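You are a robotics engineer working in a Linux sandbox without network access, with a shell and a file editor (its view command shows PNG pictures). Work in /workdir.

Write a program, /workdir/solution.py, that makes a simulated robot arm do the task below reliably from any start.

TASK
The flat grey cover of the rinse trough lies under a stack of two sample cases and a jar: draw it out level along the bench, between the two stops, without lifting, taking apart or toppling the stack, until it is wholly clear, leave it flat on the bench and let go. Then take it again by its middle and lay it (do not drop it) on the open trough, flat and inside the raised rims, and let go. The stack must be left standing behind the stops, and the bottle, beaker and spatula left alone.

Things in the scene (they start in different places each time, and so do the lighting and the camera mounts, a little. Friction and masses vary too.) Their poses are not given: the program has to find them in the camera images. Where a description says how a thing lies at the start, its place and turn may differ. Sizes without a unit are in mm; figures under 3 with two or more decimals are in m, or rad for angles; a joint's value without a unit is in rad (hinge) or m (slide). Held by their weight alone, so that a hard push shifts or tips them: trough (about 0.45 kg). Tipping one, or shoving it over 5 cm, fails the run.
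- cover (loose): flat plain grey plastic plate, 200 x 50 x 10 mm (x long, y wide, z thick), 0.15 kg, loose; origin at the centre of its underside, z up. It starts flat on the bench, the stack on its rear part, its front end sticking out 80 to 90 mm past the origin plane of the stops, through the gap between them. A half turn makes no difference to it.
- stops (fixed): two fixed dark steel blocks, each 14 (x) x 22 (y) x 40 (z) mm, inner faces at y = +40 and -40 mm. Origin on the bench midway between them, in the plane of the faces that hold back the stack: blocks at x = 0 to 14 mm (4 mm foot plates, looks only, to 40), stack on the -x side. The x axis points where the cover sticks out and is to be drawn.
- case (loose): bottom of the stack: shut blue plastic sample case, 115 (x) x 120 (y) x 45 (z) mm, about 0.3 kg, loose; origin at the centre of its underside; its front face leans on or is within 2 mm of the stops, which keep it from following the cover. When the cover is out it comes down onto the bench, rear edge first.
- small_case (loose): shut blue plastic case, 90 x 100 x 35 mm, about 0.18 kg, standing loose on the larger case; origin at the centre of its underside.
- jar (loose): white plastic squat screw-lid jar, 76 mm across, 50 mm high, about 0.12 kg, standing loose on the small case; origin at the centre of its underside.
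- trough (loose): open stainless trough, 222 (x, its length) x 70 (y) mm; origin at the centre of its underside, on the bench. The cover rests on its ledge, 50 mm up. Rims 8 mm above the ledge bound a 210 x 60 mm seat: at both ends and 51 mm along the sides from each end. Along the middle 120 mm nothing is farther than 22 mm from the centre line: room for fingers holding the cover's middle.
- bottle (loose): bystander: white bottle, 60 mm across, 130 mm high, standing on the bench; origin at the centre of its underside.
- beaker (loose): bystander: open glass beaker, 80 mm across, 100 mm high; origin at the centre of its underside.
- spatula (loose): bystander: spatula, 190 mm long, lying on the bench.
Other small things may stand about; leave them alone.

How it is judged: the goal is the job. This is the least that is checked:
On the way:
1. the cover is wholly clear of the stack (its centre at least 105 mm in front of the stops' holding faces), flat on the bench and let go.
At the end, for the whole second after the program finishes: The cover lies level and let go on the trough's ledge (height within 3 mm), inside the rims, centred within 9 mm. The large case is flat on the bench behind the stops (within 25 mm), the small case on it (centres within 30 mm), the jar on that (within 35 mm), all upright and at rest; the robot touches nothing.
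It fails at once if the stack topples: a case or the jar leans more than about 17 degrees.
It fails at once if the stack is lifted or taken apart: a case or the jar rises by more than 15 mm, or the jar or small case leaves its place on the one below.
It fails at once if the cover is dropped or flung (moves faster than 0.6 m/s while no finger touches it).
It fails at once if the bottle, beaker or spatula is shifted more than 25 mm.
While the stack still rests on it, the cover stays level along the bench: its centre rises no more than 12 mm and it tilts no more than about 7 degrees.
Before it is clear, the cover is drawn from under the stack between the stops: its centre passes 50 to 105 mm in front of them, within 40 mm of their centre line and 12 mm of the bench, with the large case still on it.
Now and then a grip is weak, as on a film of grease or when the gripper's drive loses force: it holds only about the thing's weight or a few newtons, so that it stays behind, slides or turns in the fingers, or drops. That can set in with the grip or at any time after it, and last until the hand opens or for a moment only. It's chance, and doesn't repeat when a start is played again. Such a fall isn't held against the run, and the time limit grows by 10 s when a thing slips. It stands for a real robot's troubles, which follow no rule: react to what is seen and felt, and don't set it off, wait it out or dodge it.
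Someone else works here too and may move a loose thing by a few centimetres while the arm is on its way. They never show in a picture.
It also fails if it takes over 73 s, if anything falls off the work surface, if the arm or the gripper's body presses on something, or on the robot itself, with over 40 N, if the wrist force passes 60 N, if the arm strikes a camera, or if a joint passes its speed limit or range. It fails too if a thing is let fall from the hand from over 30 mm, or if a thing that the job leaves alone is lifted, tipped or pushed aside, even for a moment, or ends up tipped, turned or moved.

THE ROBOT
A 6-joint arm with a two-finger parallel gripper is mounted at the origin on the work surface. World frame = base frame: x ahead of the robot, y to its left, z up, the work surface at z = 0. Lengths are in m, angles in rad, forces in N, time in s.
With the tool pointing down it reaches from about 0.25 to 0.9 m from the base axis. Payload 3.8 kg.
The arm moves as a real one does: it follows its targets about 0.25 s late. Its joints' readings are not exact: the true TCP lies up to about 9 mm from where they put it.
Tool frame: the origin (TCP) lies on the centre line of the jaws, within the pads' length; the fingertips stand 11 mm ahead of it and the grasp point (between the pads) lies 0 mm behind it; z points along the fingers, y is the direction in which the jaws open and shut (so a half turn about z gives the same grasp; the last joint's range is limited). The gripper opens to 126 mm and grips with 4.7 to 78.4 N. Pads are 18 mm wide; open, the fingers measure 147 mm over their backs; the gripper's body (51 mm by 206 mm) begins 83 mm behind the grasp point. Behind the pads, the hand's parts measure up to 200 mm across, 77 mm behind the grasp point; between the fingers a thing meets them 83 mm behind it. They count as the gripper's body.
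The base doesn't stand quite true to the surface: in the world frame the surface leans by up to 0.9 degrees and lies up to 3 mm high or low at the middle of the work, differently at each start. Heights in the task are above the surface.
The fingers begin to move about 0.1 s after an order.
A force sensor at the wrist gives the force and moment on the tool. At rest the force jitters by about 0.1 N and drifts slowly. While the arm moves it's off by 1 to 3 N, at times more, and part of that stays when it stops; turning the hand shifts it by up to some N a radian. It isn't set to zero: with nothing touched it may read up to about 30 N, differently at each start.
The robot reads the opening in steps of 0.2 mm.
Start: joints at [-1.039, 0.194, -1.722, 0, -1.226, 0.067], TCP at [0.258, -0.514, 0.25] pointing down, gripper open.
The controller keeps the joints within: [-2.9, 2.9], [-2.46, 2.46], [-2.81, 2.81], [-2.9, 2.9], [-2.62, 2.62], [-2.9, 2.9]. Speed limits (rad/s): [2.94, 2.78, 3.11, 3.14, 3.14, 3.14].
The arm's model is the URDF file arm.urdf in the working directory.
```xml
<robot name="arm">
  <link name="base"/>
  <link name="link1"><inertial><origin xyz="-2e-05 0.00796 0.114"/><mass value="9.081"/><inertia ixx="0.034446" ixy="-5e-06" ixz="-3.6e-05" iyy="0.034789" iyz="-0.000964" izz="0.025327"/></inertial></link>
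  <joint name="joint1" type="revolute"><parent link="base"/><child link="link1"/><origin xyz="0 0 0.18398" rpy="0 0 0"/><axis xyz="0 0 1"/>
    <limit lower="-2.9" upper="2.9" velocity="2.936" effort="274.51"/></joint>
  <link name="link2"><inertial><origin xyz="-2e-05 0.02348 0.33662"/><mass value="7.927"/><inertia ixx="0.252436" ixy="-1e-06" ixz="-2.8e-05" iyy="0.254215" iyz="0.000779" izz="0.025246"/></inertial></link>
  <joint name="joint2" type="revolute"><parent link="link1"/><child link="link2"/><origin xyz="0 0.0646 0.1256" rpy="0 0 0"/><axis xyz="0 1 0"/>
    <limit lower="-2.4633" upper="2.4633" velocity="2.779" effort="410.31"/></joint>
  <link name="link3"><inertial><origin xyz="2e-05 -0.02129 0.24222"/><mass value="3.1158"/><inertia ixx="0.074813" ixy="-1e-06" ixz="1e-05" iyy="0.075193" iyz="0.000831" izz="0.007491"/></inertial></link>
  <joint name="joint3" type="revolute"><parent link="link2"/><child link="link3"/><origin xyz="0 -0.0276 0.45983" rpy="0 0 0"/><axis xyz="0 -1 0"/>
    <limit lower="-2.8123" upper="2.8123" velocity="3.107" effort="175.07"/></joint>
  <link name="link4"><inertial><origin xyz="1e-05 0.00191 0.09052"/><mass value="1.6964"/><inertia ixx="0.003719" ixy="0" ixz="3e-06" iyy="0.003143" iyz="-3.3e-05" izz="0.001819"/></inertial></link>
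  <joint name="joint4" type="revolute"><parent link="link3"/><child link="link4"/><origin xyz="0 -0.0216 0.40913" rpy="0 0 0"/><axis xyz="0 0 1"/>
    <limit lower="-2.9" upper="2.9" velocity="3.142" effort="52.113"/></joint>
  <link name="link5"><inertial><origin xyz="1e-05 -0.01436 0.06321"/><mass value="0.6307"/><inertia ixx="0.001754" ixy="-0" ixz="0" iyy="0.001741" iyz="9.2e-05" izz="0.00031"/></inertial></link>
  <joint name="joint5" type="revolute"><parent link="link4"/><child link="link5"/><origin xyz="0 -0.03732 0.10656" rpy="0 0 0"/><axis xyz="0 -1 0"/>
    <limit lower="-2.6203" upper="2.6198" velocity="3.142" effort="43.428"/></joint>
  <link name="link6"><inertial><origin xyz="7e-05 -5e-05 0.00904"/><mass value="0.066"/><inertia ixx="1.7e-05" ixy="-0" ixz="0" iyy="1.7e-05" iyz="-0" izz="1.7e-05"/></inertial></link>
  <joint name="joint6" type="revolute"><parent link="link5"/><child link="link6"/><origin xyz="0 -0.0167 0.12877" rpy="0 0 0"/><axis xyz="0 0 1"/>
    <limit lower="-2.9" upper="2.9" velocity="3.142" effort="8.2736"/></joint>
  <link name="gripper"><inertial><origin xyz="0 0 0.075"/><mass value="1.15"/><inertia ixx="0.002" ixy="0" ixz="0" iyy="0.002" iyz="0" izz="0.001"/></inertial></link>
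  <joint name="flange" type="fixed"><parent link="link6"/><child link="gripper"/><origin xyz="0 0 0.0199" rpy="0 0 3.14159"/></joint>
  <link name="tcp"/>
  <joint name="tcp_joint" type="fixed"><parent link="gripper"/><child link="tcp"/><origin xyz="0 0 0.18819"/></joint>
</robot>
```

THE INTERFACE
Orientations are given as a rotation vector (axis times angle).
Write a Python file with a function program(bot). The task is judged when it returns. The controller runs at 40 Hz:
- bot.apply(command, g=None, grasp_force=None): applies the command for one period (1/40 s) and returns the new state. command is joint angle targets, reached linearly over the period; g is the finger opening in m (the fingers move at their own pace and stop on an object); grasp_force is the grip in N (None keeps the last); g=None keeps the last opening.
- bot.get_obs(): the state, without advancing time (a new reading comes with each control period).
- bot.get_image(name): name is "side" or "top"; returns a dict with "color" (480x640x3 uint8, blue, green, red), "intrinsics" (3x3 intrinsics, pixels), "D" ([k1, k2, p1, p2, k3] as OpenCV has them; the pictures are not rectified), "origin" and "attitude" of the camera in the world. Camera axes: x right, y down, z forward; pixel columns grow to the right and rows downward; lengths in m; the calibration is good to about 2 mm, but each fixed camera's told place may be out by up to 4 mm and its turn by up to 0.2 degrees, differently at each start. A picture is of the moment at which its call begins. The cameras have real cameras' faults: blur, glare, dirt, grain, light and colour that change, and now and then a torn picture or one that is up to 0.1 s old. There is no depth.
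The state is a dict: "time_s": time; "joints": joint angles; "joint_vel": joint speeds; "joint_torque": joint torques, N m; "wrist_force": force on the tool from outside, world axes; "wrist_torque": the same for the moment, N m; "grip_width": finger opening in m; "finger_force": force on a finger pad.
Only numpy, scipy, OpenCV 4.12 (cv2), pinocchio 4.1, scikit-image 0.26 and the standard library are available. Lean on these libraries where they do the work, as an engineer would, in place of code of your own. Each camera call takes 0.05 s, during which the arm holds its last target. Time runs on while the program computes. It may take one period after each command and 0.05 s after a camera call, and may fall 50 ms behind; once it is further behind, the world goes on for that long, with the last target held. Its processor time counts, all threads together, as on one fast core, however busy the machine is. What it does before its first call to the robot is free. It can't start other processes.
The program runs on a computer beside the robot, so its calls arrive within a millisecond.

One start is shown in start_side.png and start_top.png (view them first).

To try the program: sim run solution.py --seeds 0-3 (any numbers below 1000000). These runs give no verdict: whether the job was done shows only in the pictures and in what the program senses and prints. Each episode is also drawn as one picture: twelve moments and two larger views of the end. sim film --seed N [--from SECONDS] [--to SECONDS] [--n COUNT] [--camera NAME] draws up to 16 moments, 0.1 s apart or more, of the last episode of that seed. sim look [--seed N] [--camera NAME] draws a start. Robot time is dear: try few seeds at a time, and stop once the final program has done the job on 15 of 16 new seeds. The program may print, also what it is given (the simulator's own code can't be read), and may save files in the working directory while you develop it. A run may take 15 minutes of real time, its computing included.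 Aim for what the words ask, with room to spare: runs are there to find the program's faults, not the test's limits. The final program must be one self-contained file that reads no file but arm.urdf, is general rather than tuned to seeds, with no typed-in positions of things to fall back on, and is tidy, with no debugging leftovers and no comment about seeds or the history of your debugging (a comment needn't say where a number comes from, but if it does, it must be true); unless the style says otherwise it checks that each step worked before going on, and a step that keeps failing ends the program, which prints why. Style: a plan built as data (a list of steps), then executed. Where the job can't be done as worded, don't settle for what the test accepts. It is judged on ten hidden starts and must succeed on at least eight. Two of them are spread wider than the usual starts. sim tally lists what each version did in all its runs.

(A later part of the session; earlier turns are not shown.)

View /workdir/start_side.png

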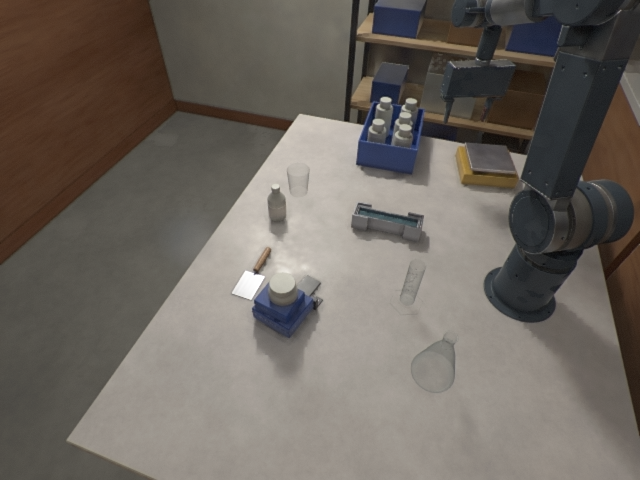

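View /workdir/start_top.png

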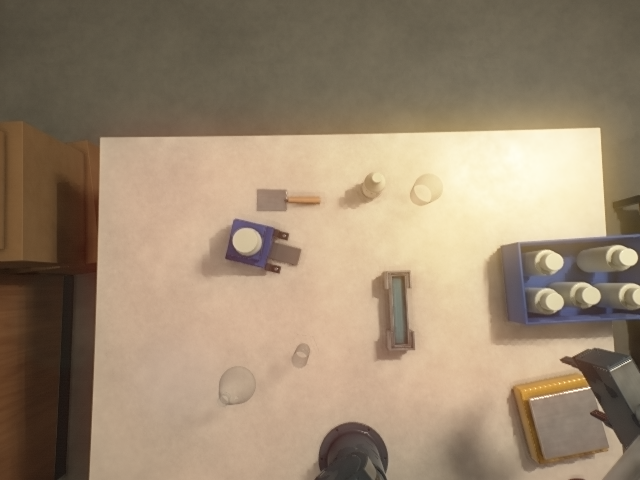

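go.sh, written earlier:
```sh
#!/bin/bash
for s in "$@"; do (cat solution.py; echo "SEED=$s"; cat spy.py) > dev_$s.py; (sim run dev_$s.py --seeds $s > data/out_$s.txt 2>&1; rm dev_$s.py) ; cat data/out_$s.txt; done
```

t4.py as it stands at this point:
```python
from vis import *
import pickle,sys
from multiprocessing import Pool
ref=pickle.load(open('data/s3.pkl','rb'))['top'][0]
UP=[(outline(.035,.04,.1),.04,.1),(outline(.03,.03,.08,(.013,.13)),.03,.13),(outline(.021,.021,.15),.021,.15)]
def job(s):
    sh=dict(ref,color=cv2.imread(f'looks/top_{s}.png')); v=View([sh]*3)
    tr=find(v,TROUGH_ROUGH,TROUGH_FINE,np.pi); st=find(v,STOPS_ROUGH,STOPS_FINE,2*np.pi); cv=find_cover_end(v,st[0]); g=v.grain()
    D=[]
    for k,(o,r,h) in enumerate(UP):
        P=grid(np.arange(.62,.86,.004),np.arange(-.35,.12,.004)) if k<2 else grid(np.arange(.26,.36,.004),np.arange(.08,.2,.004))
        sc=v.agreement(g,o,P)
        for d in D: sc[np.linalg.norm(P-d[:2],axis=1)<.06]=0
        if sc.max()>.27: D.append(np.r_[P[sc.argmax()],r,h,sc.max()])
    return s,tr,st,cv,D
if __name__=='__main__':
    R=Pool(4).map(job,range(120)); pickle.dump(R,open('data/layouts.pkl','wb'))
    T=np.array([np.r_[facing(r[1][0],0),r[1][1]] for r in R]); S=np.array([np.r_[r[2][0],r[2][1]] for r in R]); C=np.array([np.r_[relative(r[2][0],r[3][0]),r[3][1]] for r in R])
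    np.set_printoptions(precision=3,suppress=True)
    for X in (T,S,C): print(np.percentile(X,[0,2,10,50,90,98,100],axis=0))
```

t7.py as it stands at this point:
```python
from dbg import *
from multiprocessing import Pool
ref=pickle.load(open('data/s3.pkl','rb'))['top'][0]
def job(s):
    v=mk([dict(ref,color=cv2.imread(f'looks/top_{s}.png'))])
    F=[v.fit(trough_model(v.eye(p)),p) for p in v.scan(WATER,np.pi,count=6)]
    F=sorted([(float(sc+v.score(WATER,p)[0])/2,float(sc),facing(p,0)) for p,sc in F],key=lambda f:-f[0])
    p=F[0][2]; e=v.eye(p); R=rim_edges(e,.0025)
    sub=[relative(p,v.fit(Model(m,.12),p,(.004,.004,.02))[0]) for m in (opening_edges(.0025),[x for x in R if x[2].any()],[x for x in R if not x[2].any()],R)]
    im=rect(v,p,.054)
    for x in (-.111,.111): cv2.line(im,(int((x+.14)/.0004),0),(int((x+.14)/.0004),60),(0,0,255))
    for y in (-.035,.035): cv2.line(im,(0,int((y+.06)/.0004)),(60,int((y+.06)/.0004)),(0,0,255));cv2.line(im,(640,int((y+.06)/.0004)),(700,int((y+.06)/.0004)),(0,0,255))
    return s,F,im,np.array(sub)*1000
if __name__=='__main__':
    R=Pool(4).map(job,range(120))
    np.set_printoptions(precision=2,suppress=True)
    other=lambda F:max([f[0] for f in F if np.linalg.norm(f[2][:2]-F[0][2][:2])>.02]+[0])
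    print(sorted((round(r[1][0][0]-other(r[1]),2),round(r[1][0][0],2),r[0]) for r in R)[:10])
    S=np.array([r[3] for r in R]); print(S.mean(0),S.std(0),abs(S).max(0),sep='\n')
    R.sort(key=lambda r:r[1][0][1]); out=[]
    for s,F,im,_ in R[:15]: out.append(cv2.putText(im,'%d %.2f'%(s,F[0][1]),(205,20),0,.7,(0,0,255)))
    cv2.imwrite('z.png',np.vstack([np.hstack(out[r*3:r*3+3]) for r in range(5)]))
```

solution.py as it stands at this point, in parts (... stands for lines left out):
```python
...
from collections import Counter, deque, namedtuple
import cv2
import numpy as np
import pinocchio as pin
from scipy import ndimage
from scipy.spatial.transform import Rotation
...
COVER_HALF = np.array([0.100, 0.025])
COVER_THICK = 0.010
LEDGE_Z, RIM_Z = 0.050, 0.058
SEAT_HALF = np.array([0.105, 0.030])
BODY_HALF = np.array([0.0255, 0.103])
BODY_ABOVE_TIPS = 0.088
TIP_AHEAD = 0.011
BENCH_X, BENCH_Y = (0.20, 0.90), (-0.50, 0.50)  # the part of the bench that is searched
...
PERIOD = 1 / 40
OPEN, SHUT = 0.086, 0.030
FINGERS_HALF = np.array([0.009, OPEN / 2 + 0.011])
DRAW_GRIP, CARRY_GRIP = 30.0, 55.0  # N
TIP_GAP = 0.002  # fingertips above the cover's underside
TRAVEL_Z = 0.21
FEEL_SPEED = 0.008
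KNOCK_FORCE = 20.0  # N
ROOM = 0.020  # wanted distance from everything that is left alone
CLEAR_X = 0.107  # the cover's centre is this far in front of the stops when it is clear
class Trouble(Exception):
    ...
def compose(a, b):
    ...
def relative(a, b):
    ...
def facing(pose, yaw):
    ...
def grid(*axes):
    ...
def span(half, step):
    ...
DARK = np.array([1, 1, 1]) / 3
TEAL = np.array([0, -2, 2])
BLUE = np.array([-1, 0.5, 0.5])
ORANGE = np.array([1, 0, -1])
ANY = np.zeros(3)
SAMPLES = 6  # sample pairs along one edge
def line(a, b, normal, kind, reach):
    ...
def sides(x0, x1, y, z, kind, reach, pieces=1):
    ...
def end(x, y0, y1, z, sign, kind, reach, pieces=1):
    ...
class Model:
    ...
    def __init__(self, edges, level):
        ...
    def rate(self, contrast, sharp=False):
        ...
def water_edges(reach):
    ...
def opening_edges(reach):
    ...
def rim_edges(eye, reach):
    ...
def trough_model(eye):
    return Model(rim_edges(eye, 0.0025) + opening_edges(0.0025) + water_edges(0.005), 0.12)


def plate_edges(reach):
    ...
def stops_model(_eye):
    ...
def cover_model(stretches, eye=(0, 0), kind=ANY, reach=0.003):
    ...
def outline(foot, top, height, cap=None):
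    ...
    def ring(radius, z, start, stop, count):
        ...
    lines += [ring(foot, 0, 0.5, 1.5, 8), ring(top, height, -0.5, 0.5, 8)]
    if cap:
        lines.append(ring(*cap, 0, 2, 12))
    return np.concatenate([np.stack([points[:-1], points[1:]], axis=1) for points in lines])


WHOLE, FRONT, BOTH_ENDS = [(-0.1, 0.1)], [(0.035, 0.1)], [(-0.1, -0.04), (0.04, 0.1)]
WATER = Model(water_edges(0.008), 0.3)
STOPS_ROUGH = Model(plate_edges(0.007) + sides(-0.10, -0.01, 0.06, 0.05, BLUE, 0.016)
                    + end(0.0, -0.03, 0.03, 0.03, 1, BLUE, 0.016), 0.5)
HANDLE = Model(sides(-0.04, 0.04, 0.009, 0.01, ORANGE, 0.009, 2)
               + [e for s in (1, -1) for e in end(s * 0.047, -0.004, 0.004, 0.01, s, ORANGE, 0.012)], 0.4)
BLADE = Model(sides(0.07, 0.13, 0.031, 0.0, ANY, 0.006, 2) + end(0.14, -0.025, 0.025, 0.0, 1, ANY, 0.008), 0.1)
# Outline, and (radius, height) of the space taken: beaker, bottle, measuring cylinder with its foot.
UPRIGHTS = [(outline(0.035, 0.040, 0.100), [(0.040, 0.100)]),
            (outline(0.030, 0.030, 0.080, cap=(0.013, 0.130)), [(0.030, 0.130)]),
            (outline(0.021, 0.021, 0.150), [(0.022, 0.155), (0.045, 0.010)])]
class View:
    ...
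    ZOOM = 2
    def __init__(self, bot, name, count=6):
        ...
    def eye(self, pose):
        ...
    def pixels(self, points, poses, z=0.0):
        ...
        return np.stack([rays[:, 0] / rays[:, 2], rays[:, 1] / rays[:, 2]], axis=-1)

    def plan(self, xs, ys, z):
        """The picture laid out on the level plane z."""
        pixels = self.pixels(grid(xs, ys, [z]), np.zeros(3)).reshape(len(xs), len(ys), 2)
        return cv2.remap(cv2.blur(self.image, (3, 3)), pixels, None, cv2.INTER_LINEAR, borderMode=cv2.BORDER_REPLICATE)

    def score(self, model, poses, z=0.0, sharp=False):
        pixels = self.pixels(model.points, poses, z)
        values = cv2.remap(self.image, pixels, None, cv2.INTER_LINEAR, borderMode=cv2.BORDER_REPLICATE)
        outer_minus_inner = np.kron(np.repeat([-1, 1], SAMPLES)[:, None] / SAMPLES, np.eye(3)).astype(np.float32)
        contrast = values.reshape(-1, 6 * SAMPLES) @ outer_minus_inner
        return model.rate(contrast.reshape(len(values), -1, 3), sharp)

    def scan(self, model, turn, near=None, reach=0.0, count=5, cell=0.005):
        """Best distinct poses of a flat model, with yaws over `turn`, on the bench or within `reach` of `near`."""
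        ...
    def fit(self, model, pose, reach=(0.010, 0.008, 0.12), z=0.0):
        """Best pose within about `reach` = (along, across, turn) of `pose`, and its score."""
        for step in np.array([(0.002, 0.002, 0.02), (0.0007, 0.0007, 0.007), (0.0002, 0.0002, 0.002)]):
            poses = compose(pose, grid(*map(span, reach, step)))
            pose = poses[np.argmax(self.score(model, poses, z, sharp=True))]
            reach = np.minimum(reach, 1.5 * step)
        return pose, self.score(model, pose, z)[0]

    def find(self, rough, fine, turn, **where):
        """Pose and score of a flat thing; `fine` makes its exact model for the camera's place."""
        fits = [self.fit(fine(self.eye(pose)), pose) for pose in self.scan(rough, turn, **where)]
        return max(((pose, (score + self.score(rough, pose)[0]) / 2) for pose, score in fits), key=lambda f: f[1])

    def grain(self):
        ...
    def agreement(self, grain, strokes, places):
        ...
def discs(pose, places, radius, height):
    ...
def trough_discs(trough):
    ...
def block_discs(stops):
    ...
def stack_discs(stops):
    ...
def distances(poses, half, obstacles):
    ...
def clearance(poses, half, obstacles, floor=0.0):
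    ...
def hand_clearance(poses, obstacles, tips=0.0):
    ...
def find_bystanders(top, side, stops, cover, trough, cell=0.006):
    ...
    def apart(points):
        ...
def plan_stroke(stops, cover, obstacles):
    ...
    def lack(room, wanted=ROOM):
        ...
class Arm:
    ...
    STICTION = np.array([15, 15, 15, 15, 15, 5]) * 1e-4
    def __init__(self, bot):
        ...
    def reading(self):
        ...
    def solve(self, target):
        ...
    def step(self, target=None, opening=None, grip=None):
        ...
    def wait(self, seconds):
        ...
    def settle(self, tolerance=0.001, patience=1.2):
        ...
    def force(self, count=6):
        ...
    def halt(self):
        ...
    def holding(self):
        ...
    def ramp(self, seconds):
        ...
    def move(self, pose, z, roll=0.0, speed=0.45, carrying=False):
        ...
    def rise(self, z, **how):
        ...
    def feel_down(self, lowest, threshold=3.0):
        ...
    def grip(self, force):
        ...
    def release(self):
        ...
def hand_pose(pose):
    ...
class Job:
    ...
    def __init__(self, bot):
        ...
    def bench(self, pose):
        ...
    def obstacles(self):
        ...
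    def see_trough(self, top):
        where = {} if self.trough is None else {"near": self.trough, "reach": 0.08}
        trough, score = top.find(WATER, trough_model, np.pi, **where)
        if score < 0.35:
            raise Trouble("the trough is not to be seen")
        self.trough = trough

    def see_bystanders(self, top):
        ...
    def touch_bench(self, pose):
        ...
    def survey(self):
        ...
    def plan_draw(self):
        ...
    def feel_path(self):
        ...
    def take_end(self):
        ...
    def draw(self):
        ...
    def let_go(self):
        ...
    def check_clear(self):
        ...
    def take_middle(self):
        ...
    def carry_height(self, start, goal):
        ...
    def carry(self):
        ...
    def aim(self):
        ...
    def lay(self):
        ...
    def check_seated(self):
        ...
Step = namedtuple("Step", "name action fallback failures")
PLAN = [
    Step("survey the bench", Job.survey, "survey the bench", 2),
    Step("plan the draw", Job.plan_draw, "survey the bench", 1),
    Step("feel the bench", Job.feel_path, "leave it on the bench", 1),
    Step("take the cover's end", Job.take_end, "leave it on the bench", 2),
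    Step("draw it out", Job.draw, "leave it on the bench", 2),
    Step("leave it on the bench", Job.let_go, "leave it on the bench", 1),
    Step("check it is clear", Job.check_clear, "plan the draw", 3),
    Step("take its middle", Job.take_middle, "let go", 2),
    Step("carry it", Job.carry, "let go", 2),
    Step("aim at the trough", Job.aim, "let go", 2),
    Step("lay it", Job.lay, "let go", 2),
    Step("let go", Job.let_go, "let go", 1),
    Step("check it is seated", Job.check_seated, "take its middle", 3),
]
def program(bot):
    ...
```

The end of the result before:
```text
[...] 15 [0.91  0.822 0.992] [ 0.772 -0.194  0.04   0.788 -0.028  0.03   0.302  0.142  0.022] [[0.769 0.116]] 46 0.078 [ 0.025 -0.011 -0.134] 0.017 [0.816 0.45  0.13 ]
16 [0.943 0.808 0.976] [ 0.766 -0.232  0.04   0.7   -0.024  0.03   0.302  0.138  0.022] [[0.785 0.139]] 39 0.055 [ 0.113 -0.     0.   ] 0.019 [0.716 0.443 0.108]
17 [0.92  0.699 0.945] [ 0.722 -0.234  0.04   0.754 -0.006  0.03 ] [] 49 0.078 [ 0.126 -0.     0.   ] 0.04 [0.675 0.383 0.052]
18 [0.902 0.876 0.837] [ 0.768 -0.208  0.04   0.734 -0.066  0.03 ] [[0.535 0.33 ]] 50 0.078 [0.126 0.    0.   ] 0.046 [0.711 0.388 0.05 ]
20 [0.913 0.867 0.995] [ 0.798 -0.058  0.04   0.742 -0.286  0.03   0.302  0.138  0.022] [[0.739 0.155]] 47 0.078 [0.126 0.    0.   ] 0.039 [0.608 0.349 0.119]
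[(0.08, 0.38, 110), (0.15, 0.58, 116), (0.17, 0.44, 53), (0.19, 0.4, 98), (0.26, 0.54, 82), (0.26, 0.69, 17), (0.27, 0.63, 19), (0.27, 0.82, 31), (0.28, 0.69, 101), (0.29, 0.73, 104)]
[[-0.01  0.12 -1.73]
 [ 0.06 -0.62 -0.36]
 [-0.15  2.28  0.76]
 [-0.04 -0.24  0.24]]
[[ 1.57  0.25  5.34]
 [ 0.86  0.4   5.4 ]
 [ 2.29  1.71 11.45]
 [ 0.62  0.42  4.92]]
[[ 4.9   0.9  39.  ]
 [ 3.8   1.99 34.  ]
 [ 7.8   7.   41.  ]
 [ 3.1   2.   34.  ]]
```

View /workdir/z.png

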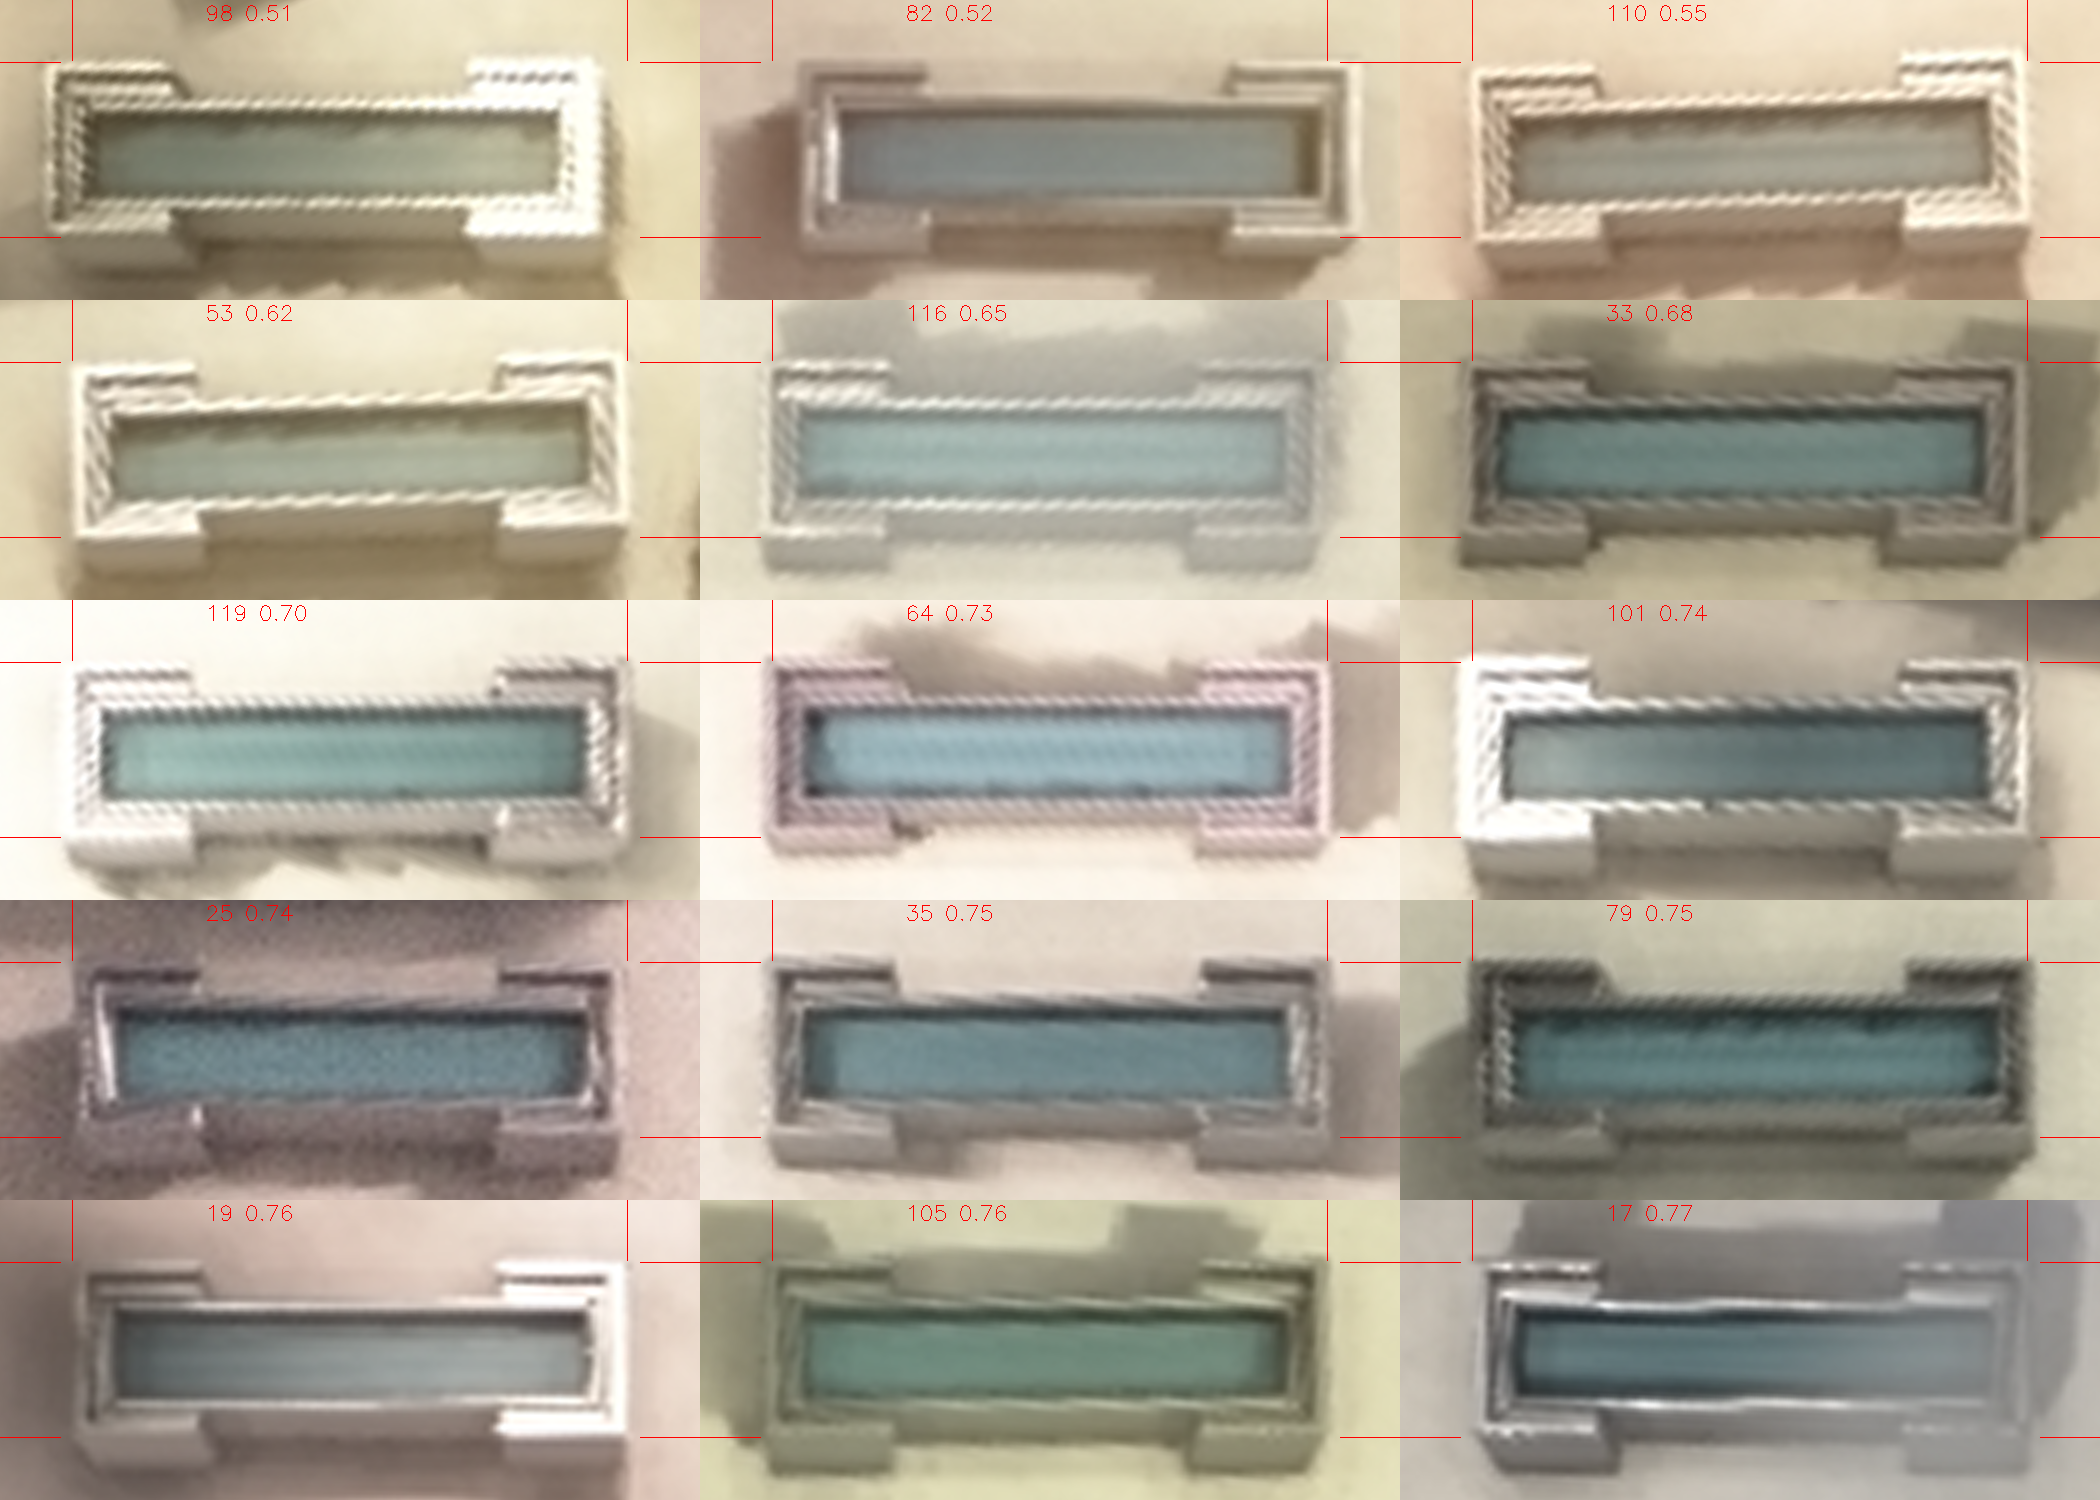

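```bash
cd /workdir; python3 - <<'E'
s=open('solution.py').read()
s=s.replace("opening_edges(0.0025) + water_edges(0.005), 0.12)","opening_edges(0.0025) + water_edges(0.005)[4::2], 0.12)")
s=s.replace("WATER = Model(water_edges(0.008), 0.3)\n","WATER = Model(water_edges(0.008), 0.3)\nTROUGH_ROUGH = Model(water_edges(0.008) + sides(-0.09, 0.09, 0.016, LEDGE_Z, DARK, 0.005, 2), 0.2)\n")
s=s.replace("WATER, trough_model","TROUGH_ROUGH, trough_model")
s=s.replace("self.fit(fine(self.eye(pose)), pose) for","self.fit(fine(self.eye(pose)), pose, (0.02, 0.008, 0.12)) for")
s=s.replace("reach = np.minimum(reach, 1.5 * step)","reach = np.minimum(reach, 2 * step)")
s=s.replace("    def score(self, model, poses, z=0.0, sharp=False):\n","    def score(self, model, poses, z=0.0, sharp=False):\n        if len(poses) > 1000:\n            return np.concatenate([self.score(model, part, z, sharp) for part in np.array_split(poses, len(poses) // 300)])\n")
open('solution.py','w').write(s)
t=open('t7.py').read().replace("WATER","TROUGH_ROUGH").replace("v.eye(p)),p)","v.eye(p)),p,(.02,.008,.12))"); open('t7.py','w').write(t)
t=open('t6.py').read().replace("WATER","TROUGH_ROUGH"); open('t6.py','w').write(t)
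E
export OMP_NUM_THREADS=1 OPENBLAS_NUM_THREADS=1; python3 t7.py; ./go.sh 3 1
```

View /workdir/z.png

```text
[(0.14, 0.82, 31), (0.17, 0.61, 98), (0.17, 0.63, 33), (0.18, 0.77, 85), (0.19, 0.73, 88), (0.2, 0.78, 115), (0.22, 0.66, 53), (0.22, 0.72, 79), (0.22, 0.74, 42), (0.24, 0.74, 66)]
[[ 0.05  0.15 -1.1 ]
 [ 0.01 -0.63  0.32]
 [-0.26  2.32  0.76]
 [-0.09 -0.21  0.82]]
[[ 1.54  0.24  3.51]
 [ 0.89  0.37  3.63]
 [ 2.17  1.81 11.58]
 [ 0.58  0.35  2.87]]
[[ 4.9   0.9  13.  ]
 [ 3.8   1.8  18.  ]
 [ 6.1   7.22 45.  ]
 [ 3.3   1.3  12.  ]]
seed 3: ran (27.52 s, 2.17 s of it while the program computed)
  peaks (forces smoothed over 0.04 s; joint_speed as a share of its limit): {'wrist_N': 20.4, 'joint_speed': 0.61}; upsets: ['trough was moved 25 mm at 2.9 s']
  printed:
      1.8 s  survey the bench: done
    stroke to [ 0.126 -0.     0.   ], 38 mm of room
      1.8 s  plan the draw: done
      7.6 s  feel the bench: done
     12.2 s  take the cover's end: the fingertips are not free of the bench
     14.2 s  leave it on the bench: the arm cannot reach there
     16.0 s  leave it on the bench: done
    cover at [-0.016 -0.007  0.035] score 0.82
     17.6 s  check it is clear: the cover's centre is only -16 mm in front of the stops
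    stroke to [ 0.126 -0.     0.   ], 38 mm of room
     17.6 s  plan the draw: done
     17.6 s  feel the bench: done
     24.1 s  take the cover's end: the fingertips are not free of the bench
     26.2 s  leave it on the bench: the arm cannot reach there
    Giving up: 'leave it on the bench' keeps failing.
seed 3 drawn, picture: /workdir/pics/film_20_3.png
1 run
seed 1: ran (34.86 s, 3.08 s of it while the program computed)
  peaks (forces smoothed over 0.04 s; joint_speed as a share of its limit): {'wrist_N': 18.52, 'joint_speed': 0.66}
  printed:
      1.8 s  survey the bench: done
    stroke to [0.126 0.    0.   ], 26 mm of room
      1.8 s  plan the draw: done
      7.4 s  feel the bench: done
     11.9 s  take the cover's end: the fingertips are not free of the bench
     14.8 s  leave it on the bench: done
    cover at [-0.014  0.004 -0.057] score 0.87
     16.3 s  check it is clear: the cover's centre is only -14 mm in front of the stops
    stroke to [0.126 0.    0.   ], 26 mm of room
     16.4 s  plan the draw: done
     16.4 s  feel the bench: done
     22.9 s  take the cover's end: the fingertips are not free of the bench
     25.7 s  leave it on the bench: done
    cover at [-0.014  0.004 -0.054] score 0.86
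     27.0 s  check it is clear: the cover's centre is only -14 mm in front of the stops
    stroke to [0.126 0.    0.   ], 26 mm of room
     27.0 s  plan the draw: done
     27.0 s  feel the bench: done
     33.5 s  take the cover's end: the fingertips are not free of the bench
    Giving up: 'take the cover's end' keeps failing.
seed 1 drawn, picture: /workdir/pics/film_21_1.png
1 run
```

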